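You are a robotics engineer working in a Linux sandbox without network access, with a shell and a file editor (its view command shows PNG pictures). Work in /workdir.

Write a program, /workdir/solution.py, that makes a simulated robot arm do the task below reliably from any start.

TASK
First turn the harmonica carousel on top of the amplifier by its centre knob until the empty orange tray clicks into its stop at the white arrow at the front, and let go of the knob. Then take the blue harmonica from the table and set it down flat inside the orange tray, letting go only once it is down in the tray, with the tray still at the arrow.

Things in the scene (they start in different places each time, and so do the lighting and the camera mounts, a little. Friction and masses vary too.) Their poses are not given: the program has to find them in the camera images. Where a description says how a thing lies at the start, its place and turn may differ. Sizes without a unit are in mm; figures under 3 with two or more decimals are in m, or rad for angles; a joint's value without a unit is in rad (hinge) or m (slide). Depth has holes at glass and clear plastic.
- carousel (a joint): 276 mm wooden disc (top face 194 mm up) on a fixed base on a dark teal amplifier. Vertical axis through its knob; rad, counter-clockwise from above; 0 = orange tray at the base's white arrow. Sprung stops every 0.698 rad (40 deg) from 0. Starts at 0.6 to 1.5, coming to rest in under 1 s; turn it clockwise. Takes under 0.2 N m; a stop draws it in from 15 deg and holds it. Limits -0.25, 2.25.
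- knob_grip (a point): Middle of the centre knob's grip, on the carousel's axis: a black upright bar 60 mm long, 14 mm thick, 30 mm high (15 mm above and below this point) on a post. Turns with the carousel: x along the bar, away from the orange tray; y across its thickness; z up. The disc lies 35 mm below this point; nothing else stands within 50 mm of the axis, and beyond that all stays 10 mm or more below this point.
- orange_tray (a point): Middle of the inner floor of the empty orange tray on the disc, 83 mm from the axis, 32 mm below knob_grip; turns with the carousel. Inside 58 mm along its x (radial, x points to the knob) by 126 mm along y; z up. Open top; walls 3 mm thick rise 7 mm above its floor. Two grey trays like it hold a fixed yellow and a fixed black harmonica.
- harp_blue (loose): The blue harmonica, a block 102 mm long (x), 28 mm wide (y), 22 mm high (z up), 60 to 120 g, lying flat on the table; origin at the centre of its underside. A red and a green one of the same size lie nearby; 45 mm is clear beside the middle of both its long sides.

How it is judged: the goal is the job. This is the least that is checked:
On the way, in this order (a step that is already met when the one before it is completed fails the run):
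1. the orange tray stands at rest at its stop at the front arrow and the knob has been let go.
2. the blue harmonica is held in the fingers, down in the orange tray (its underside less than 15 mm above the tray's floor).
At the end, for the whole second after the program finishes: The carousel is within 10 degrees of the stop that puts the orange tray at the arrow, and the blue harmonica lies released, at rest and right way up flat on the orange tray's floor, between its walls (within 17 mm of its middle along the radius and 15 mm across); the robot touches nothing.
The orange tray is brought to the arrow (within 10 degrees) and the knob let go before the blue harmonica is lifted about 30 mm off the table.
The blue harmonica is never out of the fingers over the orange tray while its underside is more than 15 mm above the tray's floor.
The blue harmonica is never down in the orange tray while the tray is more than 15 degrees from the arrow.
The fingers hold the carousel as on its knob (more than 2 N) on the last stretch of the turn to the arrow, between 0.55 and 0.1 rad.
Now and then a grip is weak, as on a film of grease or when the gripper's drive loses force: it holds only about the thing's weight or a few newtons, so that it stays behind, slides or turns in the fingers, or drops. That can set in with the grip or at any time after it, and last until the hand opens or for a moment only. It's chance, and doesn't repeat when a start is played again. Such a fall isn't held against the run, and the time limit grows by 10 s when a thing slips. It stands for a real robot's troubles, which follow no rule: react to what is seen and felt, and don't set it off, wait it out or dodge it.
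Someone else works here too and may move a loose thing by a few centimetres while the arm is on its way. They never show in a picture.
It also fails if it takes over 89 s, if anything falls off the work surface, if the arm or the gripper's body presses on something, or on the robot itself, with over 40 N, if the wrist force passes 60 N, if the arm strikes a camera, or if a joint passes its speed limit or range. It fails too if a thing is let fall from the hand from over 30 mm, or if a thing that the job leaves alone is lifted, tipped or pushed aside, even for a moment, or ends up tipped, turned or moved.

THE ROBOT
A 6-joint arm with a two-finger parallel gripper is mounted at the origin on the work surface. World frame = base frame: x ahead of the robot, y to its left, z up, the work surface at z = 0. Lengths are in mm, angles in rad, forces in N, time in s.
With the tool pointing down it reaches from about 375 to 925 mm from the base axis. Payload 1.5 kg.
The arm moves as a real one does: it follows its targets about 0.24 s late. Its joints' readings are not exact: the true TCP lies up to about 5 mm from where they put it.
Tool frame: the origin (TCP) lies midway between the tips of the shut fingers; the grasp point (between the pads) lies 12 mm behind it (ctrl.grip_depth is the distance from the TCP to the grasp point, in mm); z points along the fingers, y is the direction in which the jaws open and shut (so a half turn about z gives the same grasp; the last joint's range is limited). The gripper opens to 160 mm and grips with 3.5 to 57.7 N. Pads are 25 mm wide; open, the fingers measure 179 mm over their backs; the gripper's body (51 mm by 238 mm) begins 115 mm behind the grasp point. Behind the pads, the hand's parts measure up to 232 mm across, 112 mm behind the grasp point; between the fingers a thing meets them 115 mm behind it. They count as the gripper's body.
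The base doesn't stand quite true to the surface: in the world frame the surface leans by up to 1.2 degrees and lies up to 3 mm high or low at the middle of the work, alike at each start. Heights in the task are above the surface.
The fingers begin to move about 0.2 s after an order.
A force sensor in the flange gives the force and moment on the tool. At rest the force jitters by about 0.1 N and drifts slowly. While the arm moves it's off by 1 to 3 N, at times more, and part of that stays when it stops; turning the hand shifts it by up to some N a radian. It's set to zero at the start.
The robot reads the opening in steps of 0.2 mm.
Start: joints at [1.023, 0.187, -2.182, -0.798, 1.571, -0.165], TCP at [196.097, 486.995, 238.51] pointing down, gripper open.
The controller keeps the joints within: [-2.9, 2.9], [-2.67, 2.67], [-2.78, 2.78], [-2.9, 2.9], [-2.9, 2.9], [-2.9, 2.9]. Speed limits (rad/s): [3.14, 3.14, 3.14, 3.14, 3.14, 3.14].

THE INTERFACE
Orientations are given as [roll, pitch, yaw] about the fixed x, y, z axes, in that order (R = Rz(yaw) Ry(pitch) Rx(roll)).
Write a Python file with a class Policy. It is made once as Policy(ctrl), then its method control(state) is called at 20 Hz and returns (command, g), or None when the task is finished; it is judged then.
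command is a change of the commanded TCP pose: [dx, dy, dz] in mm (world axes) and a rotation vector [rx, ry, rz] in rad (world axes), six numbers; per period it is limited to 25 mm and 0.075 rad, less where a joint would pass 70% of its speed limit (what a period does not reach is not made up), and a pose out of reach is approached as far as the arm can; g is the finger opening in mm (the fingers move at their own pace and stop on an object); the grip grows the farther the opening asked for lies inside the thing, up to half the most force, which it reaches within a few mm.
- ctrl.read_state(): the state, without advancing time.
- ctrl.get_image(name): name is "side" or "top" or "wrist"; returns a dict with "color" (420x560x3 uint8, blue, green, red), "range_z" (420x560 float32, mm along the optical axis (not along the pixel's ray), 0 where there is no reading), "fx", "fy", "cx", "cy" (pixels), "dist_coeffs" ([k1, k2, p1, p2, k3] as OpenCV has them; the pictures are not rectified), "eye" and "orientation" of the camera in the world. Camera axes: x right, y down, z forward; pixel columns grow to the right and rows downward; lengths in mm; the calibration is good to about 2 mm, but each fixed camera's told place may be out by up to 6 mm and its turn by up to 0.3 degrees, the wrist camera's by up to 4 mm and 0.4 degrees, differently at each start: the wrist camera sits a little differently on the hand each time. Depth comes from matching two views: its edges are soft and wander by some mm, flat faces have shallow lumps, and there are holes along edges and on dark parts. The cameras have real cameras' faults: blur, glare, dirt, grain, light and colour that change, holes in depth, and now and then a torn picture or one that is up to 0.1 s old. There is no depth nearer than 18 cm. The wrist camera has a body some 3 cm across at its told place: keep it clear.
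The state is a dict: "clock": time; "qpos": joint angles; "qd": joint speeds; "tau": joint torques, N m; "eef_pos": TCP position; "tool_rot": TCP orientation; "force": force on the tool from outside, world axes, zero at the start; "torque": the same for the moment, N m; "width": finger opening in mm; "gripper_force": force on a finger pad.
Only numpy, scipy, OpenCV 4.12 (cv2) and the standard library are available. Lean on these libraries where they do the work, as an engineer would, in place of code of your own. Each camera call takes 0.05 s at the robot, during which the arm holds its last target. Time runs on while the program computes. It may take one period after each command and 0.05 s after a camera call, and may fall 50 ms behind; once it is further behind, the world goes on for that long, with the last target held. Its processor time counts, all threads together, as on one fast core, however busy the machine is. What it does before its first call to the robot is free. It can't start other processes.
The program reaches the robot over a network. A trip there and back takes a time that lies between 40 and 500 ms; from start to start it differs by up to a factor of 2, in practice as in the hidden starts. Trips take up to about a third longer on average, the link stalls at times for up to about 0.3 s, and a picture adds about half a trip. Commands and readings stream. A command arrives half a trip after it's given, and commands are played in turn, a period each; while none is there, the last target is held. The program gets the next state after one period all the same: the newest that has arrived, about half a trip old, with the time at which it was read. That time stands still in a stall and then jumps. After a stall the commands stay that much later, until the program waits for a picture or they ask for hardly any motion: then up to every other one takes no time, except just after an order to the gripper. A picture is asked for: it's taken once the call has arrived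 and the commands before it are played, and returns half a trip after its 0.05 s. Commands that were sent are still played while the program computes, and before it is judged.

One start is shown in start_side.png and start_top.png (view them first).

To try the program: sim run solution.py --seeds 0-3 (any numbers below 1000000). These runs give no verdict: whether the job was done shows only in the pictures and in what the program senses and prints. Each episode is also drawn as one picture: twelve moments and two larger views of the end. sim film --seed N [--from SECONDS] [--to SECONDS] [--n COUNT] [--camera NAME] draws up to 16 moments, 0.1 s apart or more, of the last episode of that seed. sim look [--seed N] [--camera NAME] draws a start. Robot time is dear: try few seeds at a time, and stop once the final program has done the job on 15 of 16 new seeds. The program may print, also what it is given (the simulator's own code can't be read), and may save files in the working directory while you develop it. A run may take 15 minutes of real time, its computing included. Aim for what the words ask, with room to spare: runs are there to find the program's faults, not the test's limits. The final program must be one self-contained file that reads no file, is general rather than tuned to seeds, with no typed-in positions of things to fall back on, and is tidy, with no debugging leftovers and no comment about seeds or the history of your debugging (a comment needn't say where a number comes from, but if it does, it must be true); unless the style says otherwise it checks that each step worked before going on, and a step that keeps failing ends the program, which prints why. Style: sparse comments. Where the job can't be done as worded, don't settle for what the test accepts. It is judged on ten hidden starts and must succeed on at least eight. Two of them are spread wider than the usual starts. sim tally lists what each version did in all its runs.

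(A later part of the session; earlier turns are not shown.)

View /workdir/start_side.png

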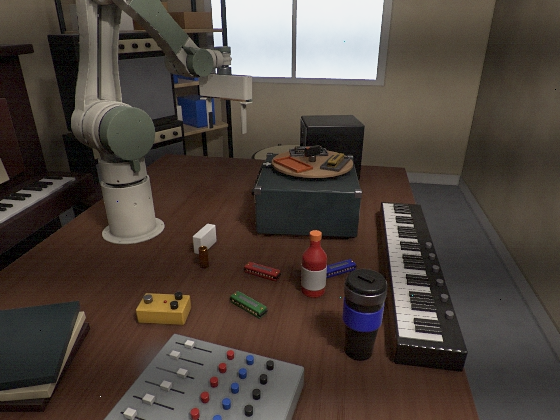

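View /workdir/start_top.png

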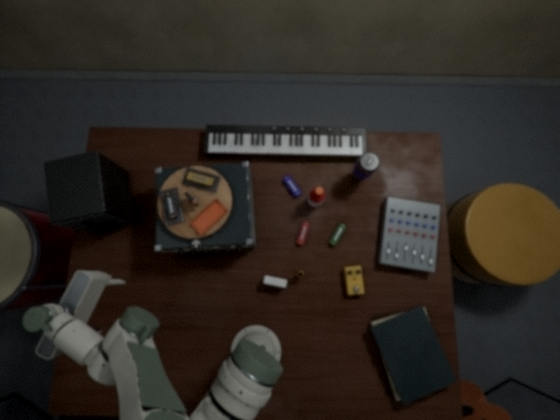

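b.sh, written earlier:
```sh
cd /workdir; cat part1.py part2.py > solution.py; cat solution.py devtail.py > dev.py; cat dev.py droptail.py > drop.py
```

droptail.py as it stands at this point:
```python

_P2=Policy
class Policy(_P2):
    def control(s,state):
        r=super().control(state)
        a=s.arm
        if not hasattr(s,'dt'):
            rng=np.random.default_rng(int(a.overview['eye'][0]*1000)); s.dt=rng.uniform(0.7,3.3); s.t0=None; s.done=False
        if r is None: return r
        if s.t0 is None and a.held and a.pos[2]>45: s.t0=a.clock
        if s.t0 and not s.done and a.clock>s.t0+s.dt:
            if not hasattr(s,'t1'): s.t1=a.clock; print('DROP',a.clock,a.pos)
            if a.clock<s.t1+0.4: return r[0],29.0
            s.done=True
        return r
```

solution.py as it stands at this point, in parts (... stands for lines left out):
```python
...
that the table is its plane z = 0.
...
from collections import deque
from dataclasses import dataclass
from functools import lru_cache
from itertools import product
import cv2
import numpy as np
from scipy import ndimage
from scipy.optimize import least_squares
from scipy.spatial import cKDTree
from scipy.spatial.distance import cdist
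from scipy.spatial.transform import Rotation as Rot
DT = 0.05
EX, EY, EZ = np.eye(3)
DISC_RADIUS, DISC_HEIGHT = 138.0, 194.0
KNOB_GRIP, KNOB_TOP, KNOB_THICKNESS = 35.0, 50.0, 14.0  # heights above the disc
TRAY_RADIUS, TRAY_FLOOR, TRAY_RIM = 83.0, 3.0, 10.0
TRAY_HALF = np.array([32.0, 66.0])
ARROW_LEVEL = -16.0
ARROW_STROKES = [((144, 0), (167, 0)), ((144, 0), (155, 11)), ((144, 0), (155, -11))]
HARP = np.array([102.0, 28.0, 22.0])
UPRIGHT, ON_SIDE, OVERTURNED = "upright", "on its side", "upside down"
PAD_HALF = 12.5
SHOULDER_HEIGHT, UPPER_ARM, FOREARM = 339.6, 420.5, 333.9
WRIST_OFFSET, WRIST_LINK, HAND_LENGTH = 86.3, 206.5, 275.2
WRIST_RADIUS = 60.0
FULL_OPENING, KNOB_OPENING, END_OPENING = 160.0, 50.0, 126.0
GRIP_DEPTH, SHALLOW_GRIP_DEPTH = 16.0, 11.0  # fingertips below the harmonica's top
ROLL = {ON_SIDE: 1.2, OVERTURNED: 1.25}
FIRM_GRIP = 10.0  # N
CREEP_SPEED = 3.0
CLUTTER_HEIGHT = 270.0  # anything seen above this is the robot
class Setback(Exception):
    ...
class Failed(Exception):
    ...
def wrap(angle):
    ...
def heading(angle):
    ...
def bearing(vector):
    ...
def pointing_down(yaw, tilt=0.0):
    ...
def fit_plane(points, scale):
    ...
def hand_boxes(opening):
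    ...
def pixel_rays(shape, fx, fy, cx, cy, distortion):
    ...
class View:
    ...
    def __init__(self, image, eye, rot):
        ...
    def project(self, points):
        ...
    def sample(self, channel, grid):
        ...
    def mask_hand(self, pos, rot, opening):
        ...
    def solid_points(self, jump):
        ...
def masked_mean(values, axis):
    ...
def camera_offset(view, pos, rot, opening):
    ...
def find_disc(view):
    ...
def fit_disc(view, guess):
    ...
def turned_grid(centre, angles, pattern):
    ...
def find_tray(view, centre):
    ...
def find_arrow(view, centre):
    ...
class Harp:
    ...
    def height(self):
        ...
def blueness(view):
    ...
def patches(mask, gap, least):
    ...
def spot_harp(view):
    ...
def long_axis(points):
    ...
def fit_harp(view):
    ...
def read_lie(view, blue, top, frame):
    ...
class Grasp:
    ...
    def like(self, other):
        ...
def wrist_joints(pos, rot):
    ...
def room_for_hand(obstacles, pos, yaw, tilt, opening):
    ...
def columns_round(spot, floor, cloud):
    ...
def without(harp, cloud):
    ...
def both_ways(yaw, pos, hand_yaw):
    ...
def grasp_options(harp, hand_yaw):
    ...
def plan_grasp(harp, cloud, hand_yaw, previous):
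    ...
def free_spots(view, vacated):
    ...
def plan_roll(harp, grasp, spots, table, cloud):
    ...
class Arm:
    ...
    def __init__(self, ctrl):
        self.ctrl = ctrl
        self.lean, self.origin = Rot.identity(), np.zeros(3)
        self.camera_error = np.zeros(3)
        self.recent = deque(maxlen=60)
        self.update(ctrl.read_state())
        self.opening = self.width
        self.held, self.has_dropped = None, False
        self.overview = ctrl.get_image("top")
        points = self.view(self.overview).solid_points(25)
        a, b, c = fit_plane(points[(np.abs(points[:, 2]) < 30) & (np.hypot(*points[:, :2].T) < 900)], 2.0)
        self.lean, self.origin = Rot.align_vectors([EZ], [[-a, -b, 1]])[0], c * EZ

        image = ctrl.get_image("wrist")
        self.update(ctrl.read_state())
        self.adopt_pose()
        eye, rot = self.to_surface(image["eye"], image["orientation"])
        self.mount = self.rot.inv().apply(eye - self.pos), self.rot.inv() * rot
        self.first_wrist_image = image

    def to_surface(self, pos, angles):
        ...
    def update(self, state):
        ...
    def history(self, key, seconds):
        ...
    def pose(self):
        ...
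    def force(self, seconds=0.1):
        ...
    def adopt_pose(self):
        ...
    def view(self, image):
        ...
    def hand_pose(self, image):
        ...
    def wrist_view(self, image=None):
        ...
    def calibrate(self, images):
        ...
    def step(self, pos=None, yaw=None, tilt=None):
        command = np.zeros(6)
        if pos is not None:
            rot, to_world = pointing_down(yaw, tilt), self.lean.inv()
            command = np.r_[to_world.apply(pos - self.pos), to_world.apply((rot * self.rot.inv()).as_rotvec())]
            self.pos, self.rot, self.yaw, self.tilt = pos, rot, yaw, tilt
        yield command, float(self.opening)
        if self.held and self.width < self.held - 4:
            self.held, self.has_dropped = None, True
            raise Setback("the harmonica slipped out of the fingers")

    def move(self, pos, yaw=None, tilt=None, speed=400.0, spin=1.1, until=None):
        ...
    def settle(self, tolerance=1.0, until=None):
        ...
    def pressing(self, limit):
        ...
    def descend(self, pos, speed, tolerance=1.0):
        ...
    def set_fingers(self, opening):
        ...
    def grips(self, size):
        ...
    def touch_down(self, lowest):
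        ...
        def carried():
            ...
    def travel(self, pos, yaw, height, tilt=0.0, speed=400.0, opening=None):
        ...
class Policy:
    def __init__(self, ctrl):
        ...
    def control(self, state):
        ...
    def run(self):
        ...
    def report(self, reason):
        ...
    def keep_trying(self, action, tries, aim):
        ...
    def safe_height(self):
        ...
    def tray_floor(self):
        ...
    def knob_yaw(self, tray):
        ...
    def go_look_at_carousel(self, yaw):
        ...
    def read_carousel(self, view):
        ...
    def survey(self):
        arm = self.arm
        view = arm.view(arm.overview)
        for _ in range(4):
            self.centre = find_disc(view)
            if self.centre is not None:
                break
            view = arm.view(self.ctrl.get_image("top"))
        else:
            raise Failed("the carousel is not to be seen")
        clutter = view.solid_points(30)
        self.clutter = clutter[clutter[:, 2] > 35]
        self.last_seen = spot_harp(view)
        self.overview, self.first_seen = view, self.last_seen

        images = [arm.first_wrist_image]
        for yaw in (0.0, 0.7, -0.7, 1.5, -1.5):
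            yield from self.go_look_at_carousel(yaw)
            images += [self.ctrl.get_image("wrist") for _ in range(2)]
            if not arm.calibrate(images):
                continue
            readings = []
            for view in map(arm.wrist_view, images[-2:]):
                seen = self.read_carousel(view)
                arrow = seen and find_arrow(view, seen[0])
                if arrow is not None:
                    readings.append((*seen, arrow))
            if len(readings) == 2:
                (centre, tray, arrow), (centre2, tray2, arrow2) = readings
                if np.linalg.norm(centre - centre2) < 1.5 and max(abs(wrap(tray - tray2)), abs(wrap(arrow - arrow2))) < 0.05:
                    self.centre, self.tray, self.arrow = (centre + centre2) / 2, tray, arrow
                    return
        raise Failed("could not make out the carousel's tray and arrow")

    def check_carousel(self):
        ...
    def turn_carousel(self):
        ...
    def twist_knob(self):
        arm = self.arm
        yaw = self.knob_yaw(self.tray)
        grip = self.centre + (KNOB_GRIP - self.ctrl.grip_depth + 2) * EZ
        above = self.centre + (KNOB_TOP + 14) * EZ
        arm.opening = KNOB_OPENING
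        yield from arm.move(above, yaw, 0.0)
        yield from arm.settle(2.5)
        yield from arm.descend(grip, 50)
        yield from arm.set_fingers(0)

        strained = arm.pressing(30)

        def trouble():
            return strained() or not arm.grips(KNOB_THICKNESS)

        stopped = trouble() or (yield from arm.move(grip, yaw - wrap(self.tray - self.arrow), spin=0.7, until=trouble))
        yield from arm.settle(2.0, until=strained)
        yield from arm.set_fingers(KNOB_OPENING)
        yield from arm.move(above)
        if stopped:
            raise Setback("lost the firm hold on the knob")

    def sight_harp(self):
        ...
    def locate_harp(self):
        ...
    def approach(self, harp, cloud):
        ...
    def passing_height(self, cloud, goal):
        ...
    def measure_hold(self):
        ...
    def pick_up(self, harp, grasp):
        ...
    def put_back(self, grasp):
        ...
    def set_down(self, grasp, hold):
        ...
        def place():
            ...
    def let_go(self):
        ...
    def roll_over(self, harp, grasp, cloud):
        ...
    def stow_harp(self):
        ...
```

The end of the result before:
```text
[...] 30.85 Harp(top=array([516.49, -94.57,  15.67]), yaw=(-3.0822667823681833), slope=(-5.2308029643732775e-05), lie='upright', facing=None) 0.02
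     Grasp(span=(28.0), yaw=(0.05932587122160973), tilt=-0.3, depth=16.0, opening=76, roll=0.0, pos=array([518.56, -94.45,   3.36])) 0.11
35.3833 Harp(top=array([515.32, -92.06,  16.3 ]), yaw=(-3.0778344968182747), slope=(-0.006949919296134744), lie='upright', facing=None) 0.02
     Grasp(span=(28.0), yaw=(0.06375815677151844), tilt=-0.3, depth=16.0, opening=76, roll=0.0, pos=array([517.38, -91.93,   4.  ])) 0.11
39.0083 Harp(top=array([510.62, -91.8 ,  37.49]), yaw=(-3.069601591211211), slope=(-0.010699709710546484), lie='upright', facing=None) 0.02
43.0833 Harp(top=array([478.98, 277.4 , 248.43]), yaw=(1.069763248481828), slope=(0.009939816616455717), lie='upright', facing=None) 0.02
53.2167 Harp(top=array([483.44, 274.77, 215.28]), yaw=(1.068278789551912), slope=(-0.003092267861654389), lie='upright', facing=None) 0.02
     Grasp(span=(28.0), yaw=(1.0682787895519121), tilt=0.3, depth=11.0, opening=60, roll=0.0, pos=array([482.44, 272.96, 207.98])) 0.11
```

```bash
cd /workdir; python3 - <<'E'
s=open('part2.py').read()
s=s.replace('''            self.held, self.has_dropped = None, True
''','''            self.held = None
            self.has_dropped |= self.pose()[0][2] > 50
''').replace('''        arm = self.arm
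        if arm.pos[2] > grasp.pos[2] + 60 or np.hypot(*(arm.pos - grasp.pos)[:2]) > 20:
''','''        arm = self.arm
        if arm.pos[2] > grasp.pos[2] + 60 or np.hypot(*(arm.pos - grasp.pos)[:2]) > 20:
            arm.has_dropped = True
''').replace("has_dropped","may_have_tumbled")
open('part2.py','w').write(s)
s=open('droptail.py').read().replace("return r[0],29.0","return r[0],s.w+1").replace("s.t1=a.clock;","s.t1=a.clock; s.w=a.width;").replace("uniform(0.7,3.3)","uniform(0.7,3.3)")
open('droptail.py','w').write(s)
E
sh b.sh; cat > r.sh <<'E'
cd /workdir; sim run $1 --seeds $2 2>&1 | sed -E 's/np.float64//g; s/array//g; s/([0-9]\.[0-9]{3})[0-9]+/\1/g'
E
sh r.sh drop.py 13-16
```

```text
seed 13: ran (66.23 s, 1.92 s of it while the program computed)
  peaks (forces smoothed over 0.04 s; joint_speed as a share of its limit): {'wrist_N': 11.88, 'joint_speed': 0.57}; upsets: ['harp_blue was moved 32 mm at 18.2 s']
  printed:
    Harp(top=([ 517.95, -196.19,   21.45]), yaw=(2.311), slope=(-0.004), lie='upright', facing=None)
    18.516 Grasp(span=(28.0), yaw=(-0.830), tilt=0, depth=16.0, opening=76, roll=0.0, pos=([ 517.95, -196.19,    5.45]))
    Harp(top=([ 518.15, -196.39,   20.02]), yaw=(2.318), slope=(-0.002), lie='upright', facing=None)
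    20.45 Grasp(span=(28.0), yaw=(-0.823), tilt=0, depth=16.0, opening=76, roll=0.0, pos=([ 518.15, -196.39,    4.02]))
    Harp(top=([ 518.01, -196.98,   41.24]), yaw=(2.321), slope=(-0.002), lie='upright', facing=None)
    hold [  0.   0. -16.] (([  0.43,   0.  , -15.82]), (0.002))
    DROP 27.258 [517.87  99.62 263.81]
    28.1 s: the harmonica slipped out of the fingers
    Harp(top=([525.45,  85.91, 197.03]), yaw=(-2.838), slope=(0.002), lie='on its side', facing=None)
    31.816 Grasp(span=(102.0), yaw=(-1.267), tilt=0.0, depth=11.0, opening=126.0, roll=0.0, pos=([525.45,  85.91, 186.03]))
    Harp(top=([524.79,  84.03, 196.54]), yaw=(-2.837), slope=(0.006), lie='on its side', facing=([ 0.3 , -0.95,  0.  ]))
    34.866 Grasp(span=(102.0), yaw=(-1.266), tilt=0.6, depth=(21.0), opening=126.0, roll=-1.2, pos=([523.61,  87.8 , 182.6 ]))
    Harp(top=([524.54,  81.37, 195.85]), yaw=(-2.832), slope=(0.010), lie='on its side', facing=([ 0.3 , -0.95,  0.  ]))
    37.225 Grasp(span=(102.0), yaw=(-1.261), tilt=0.6, depth=(21.0), opening=126.0, roll=-1.2, pos=([523.33,  85.14, 181.91]))
    37.7 s: the harmonica lies on its side
    site (([508.76, -10.82,  11.11]), (0.580), -0.6)
    47.3 s: the hand met something on its way down
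    Harp(top=([506.9 , -12.  ,  65.28]), yaw=(2.150), slope=(0.001), lie='upright', facing=None)
    48.116 Grasp(span=(28.0), yaw=(2.150), tilt=-0.3, depth=16.0, opening=76, roll=0.0, pos=([505.76, -10.27,  52.98]))
    Harp(top=([511.15,  -9.57,  94.85]), yaw=(-2.572), slope=(-0.000), lie='on its side', facing=None)
    52.825 Grasp(span=(28.0), yaw=(0.568), tilt=0, depth=16.0, opening=76, roll=0.0, pos=([511.15,  -9.57,  78.85]))
    Harp(top=([510.4 , -10.92, 123.15]), yaw=(2.138), slope=(0.012), lie='upside down', facing=None)
    57.166 Grasp(span=(102.0), yaw=(0.567), tilt=-0.6, depth=(15.0), opening=126.0, roll=1.25, pos=([513.73,  -8.8 , 115.2 ]))
    Harp(top=([516.9 ,   9.92,  24.9 ]), yaw=(2.021), slope=(0.003), lie='on its side', facing=None)
    60.308 None
    60.3 s: there is no room for the hand at the harmonica
    Harp(top=([517.09,   9.78,  25.09]), yaw=(2.013), slope=(0.004), lie='on its side', facing=None)
    61.508 None
    61.5 s: there is no room for the hand at the harmonica
    Harp(top=([517.18,   9.93,  25.3 ]), yaw=(2.014), slope=(0.005), lie='on its side', facing=None)
    62.6 None
    62.6 s: there is no room for the hand at the harmonica
    Harp(top=([517.24,   9.83,  25.52]), yaw=(2.016), slope=(0.006), lie='on its side', facing=None)
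    63.641 None
    63.6 s: there is no room for the hand at the harmonica
    Stopped: could not set the harmonica into the tray in 6 tries
    /workdir/d/r_30807.pk
seed 14: stopped at 89.00 s: out of time (89.0 s, 1.57 s of it while the program computed)
  peaks (forces smoothed over 0.04 s; joint_speed as a share of its limit): {'wrist_N': 7.0, 'joint_speed': 0.41}
  printed:
    Harp(top=([ 558.15, -285.13,   17.95]), yaw=(-2.937), slope=(-0.003), lie='upright', facing=None)
    16.608 Grasp(span=(28.0), yaw=(0.204), tilt=0, depth=16.0, opening=76, roll=0.0, pos=([ 558.15, -285.13,    1.95]))
    Harp(top=([ 559.54, -284.07,   17.39]), yaw=(-2.938), slope=(-0.001), lie='upright', facing=None)
    19.35 Grasp(span=(28.0), yaw=(0.203), tilt=0, depth=16.0, opening=76, roll=0.0, pos=([ 559.54, -284.07,    1.39]))
    Harp(top=([ 560.15, -284.13,   38.74]), yaw=(-2.928), slope=(0.001), lie='upright', facing=None)
    hold [  0.   0. -16.] (([  0.72,   0.  , -15.95]), (-0.001))
    DROP 24.541 [ 559.54 -284.07  243.55]
    25.4 s: the harmonica slipped out of the fingers
    Harp(top=([ 530.9 , -212.25,   23.46]), yaw=(2.919), slope=(-0.005), lie='on its side', facing=None)
    26.341 Grasp(span=(102.0), yaw=(1.348), tilt=0.0, depth=11.0, opening=126.0, roll=0.0, pos=([ 530.9 , -212.25,   12.46]))
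    Harp(top=([ 530.56, -210.75,   22.65]), yaw=(2.911), slope=(0.000), lie='on its side', facing=([-0.23, -0.97,  0.  ]))
    29.966 Grasp(span=(102.0), yaw=(1.340), tilt=-0.6, depth=12, opening=126.0, roll=1.2, pos=([ 531.46, -206.9 ,   17.71]))
    Harp(top=([ 529.31, -212.28,   23.41]), yaw=(2.924), slope=(0.004), lie='on its side', facing=None)
    33.091 Grasp(span=(102.0), yaw=(1.353), tilt=-0.6, depth=(21.0), opening=126.0, roll=1.2, pos=([ 530.17, -208.42,    9.47]))
    33.7 s: the harmonica lies on its side
    site (([ 530.36, -268.56,    7.61]), (1.328), 0.6)
    Harp(top=([ 531.02, -266.47,   17.34]), yaw=(2.910), slope=(-0.001), lie='upside down', facing=None)
    46.25 Grasp(span=(102.0), yaw=(1.339), tilt=-0.6, depth=(15.0), opening=126.0, roll=1.25, pos=([ 531.93, -262.63,    9.4 ]))
    Harp(top=([ 530.28, -267.24,   17.88]), yaw=(2.911), slope=(0.007), lie='upside down', facing=None)
    49.041 Grasp(span=(102.0), yaw=(1.340), tilt=-0.6, depth=(15.0), opening=126.0, roll=1.25, pos=([ 531.18, -263.4 ,    9.94]))
    49.4 s: the harmonica lies upside down
    site (([ 530.99, -265.97,    9.92]), (1.328), 0.65)
    Harp(top=([ 531.42, -264.89,   23.01]), yaw=(2.909), slope=(-0.000), lie='on its side', facing=([-0.23, -0.97,  0.  ]))
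    61.833 Grasp(span=(102.0), yaw=(1.338), tilt=-0.6, depth=(21.0), opening=126.0, roll=1.2, pos=([ 532.33, -261.05,    9.07]))
    Harp(top=([ 530.08, -265.97,   23.56]), yaw=(2.914), slope=(0.005), lie='on its side', facing=None)
    64.65 Grasp(span=(102.0), yaw=(1.343), tilt=-0.6, depth=(21.0), opening=126.0, roll=1.2, pos=([ 530.97, -262.12,    9.62]))
    65.1 s: the harmonica lies on its side
    site (([ 530.36, -268.56,    7.61]), (1.328), 0.6)
    Harp(top=([ 531.09, -266.5 ,   17.36]), yaw=(2.909), slope=(-0.000), lie='upright', facing=None)
    77.791 Grasp(span=(28.0), yaw=(-0.232), tilt=0, depth=16.0, opening=76, roll=0.0, pos=([ 531.09, -266.5 ,    1.36]))
    Harp(top=([ 532.97, -268.82,   17.18]), yaw=(2.908), slope=(-0.001), lie='upright', facing=None)
    81.808 Grasp(span=(28.0), yaw=(-0.233), tilt=0, depth=16.0, opening=76, roll=0.0, pos=([ 532.97, -268.82,    1.18]))
    Harp(top=([ 533.4 , -268.97,   38.53]), yaw=(2.909), slope=(-0.000), lie='upright', facing=None)
    hold [ -0.   0. -16.] (([  0.63,   0.  , -15.93]), (0.000))
seed 15: ran (47.0 s, 1.18 s of it while the program computed)
  peaks (forces smoothed over 0.04 s; joint_speed as a share of its limit): {'wrist_N': 8.09, 'joint_speed': 0.34}
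  printed:
    Harp(top=([ 539.29, -183.37,   22.88]), yaw=(3.040), slope=(-0.000), lie='upright', facing=None)
    16.658 Grasp(span=(28.0), yaw=(-0.100), tilt=0, depth=16.0, opening=76, roll=0.0, pos=([ 539.29, -183.37,    6.88]))
    Harp(top=([ 542.91, -184.08,   21.45]), yaw=(3.036), slope=(0.002), lie='upright', facing=None)
    18.958 Grasp(span=(28.0), yaw=(-0.104), tilt=0, depth=16.0, opening=76, roll=0.0, pos=([ 542.91, -184.08,    5.45]))
    Harp(top=([ 543.96, -180.07,   42.74]), yaw=(2.979), slope=(0.005), lie='upright', facing=None)
    hold [ -0.   0. -16.] (([  0.77,  -0.  , -15.78]), (-0.005))
    DROP 26.408 [500.79 224.06 264.66]
    27.3 s: the harmonica slipped out of the fingers
    Harp(top=([500.54, 232.88, 222.42]), yaw=(1.057), slope=(-0.080), lie='upright', facing=None)
    28.308 Grasp(span=(28.0), yaw=(1.057), tilt=0, depth=16.0, opening=46, roll=0.0, pos=([500.54, 232.88, 206.42]))
    Harp(top=([501.06, 232.61, 222.18]), yaw=(1.047), slope=(-0.079), lie='upright', facing=None)
    30.175 Grasp(span=(28.0), yaw=(1.047), tilt=0, depth=11.0, opening=60, roll=0.0, pos=([501.06, 232.61, 211.18]))
    Harp(top=([501.31, 232.55, 243.2 ]), yaw=(1.052), slope=(-0.080), lie='upright', facing=None)
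    hold [  0.   0. -11.] (([  0.36,   0.  , -10.7 ]), (-0.080))
    Harp(top=([498.64, 250.06, 252.24]), yaw=(1.195), slope=(-3.013e-05), lie='upright', facing=None)
    hold (([  0.38,   0.  , -10.74]), (-0.080))
    touch [ 0.    0.   -2.65]
    final [-2.56 -0.58 -0.33] Harp(top=([500.63, 248.35, 219.33]), yaw=(1.184), slope=(0.001), lie='upright', facing=None)
    Done: the blue harmonica lies in the orange tray at the arrow
    /workdir/d/r_28122.pk
seed 16: ran (48.1 s, 0.88 s of it while the program computed)
  peaks (forces smoothed over 0.04 s; joint_speed as a share of its limit): {'wrist_N': 11.15, 'joint_speed': 0.35}; upsets: ['harp_blue was moved 20 mm at 16.3 s']
  printed:
    Harp(top=([ 404.68, -237.48,   22.74]), yaw=(1.206), slope=(-0.003), lie='upright', facing=None)
    16.525 Grasp(span=(28.0), yaw=(-1.935), tilt=0, depth=16.0, opening=76, roll=0.0, pos=([ 404.68, -237.48,    6.74]))
    Harp(top=([ 404.3 , -238.87,   21.98]), yaw=(1.203), slope=(0.002), lie='upright', facing=None)
    19.808 Grasp(span=(28.0), yaw=(-1.938), tilt=0, depth=16.0, opening=76, roll=0.0, pos=([ 404.3 , -238.87,    5.98]))
    Harp(top=([ 404.31, -238.6 ,   43.4 ]), yaw=(1.202), slope=(0.003), lie='upright', facing=None)
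    hold [  0.   0. -16.] (([ -0.21,  -0.  , -15.94]), (-0.003))
    24.6 s: the harmonica slipped out of the fingers
    DROP 25.175 [ 404.3  -238.87  142.81]
    Harp(top=([ 403.18, -238.75,   22.34]), yaw=(1.212), slope=(0.001), lie='upright', facing=None)
    25.575 Grasp(span=(28.0), yaw=(-1.928), tilt=0.55, depth=16.0, opening=76, roll=0.0, pos=([ 404.47, -235.32,   12.88]))
    Harp(top=([ 401.48, -242.22,   22.08]), yaw=(1.215), slope=(0.007), lie='on its side', facing=None)
    28.958 Grasp(span=(28.0), yaw=(-1.925), tilt=0.55, depth=16.0, opening=76, roll=0.0, pos=([ 402.75, -238.79,   12.62]))
    Harp(top=([ 399.62, -245.96,   43.57]), yaw=(1.205), slope=(0.005), lie='on its side', facing=None)
    hold [-1.83 -0.   -9.98] (([  1.81,   0.  , -12.2 ]), (0.544))
    Harp(top=([490.38, 176.59, 254.37]), yaw=(1.609), slope=(-0.002), lie='on its side', facing=None)
    hold (([  1.41,   0.  , -11.93]), (0.547))
    touch [ 0.    0.   -3.25]
    final [-2.86 -9.44 -0.2 ] Harp(top=([492.81, 186.63, 221.59]), yaw=(1.615), slope=(-0.002), lie='upright', facing=None)
    Done: the blue harmonica lies in the orange tray at the arrow
    /workdir/d/r_28475.pk
seed 13 drawn, picture: /workdir/pics/film_15_13.png
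seed 14 drawn, picture: /workdir/pics/film_15_14.png
seed 15 drawn, picture: /workdir/pics/film_15_15.png
seed 16 drawn, picture: /workdir/pics/film_15_16.png
4 run
```

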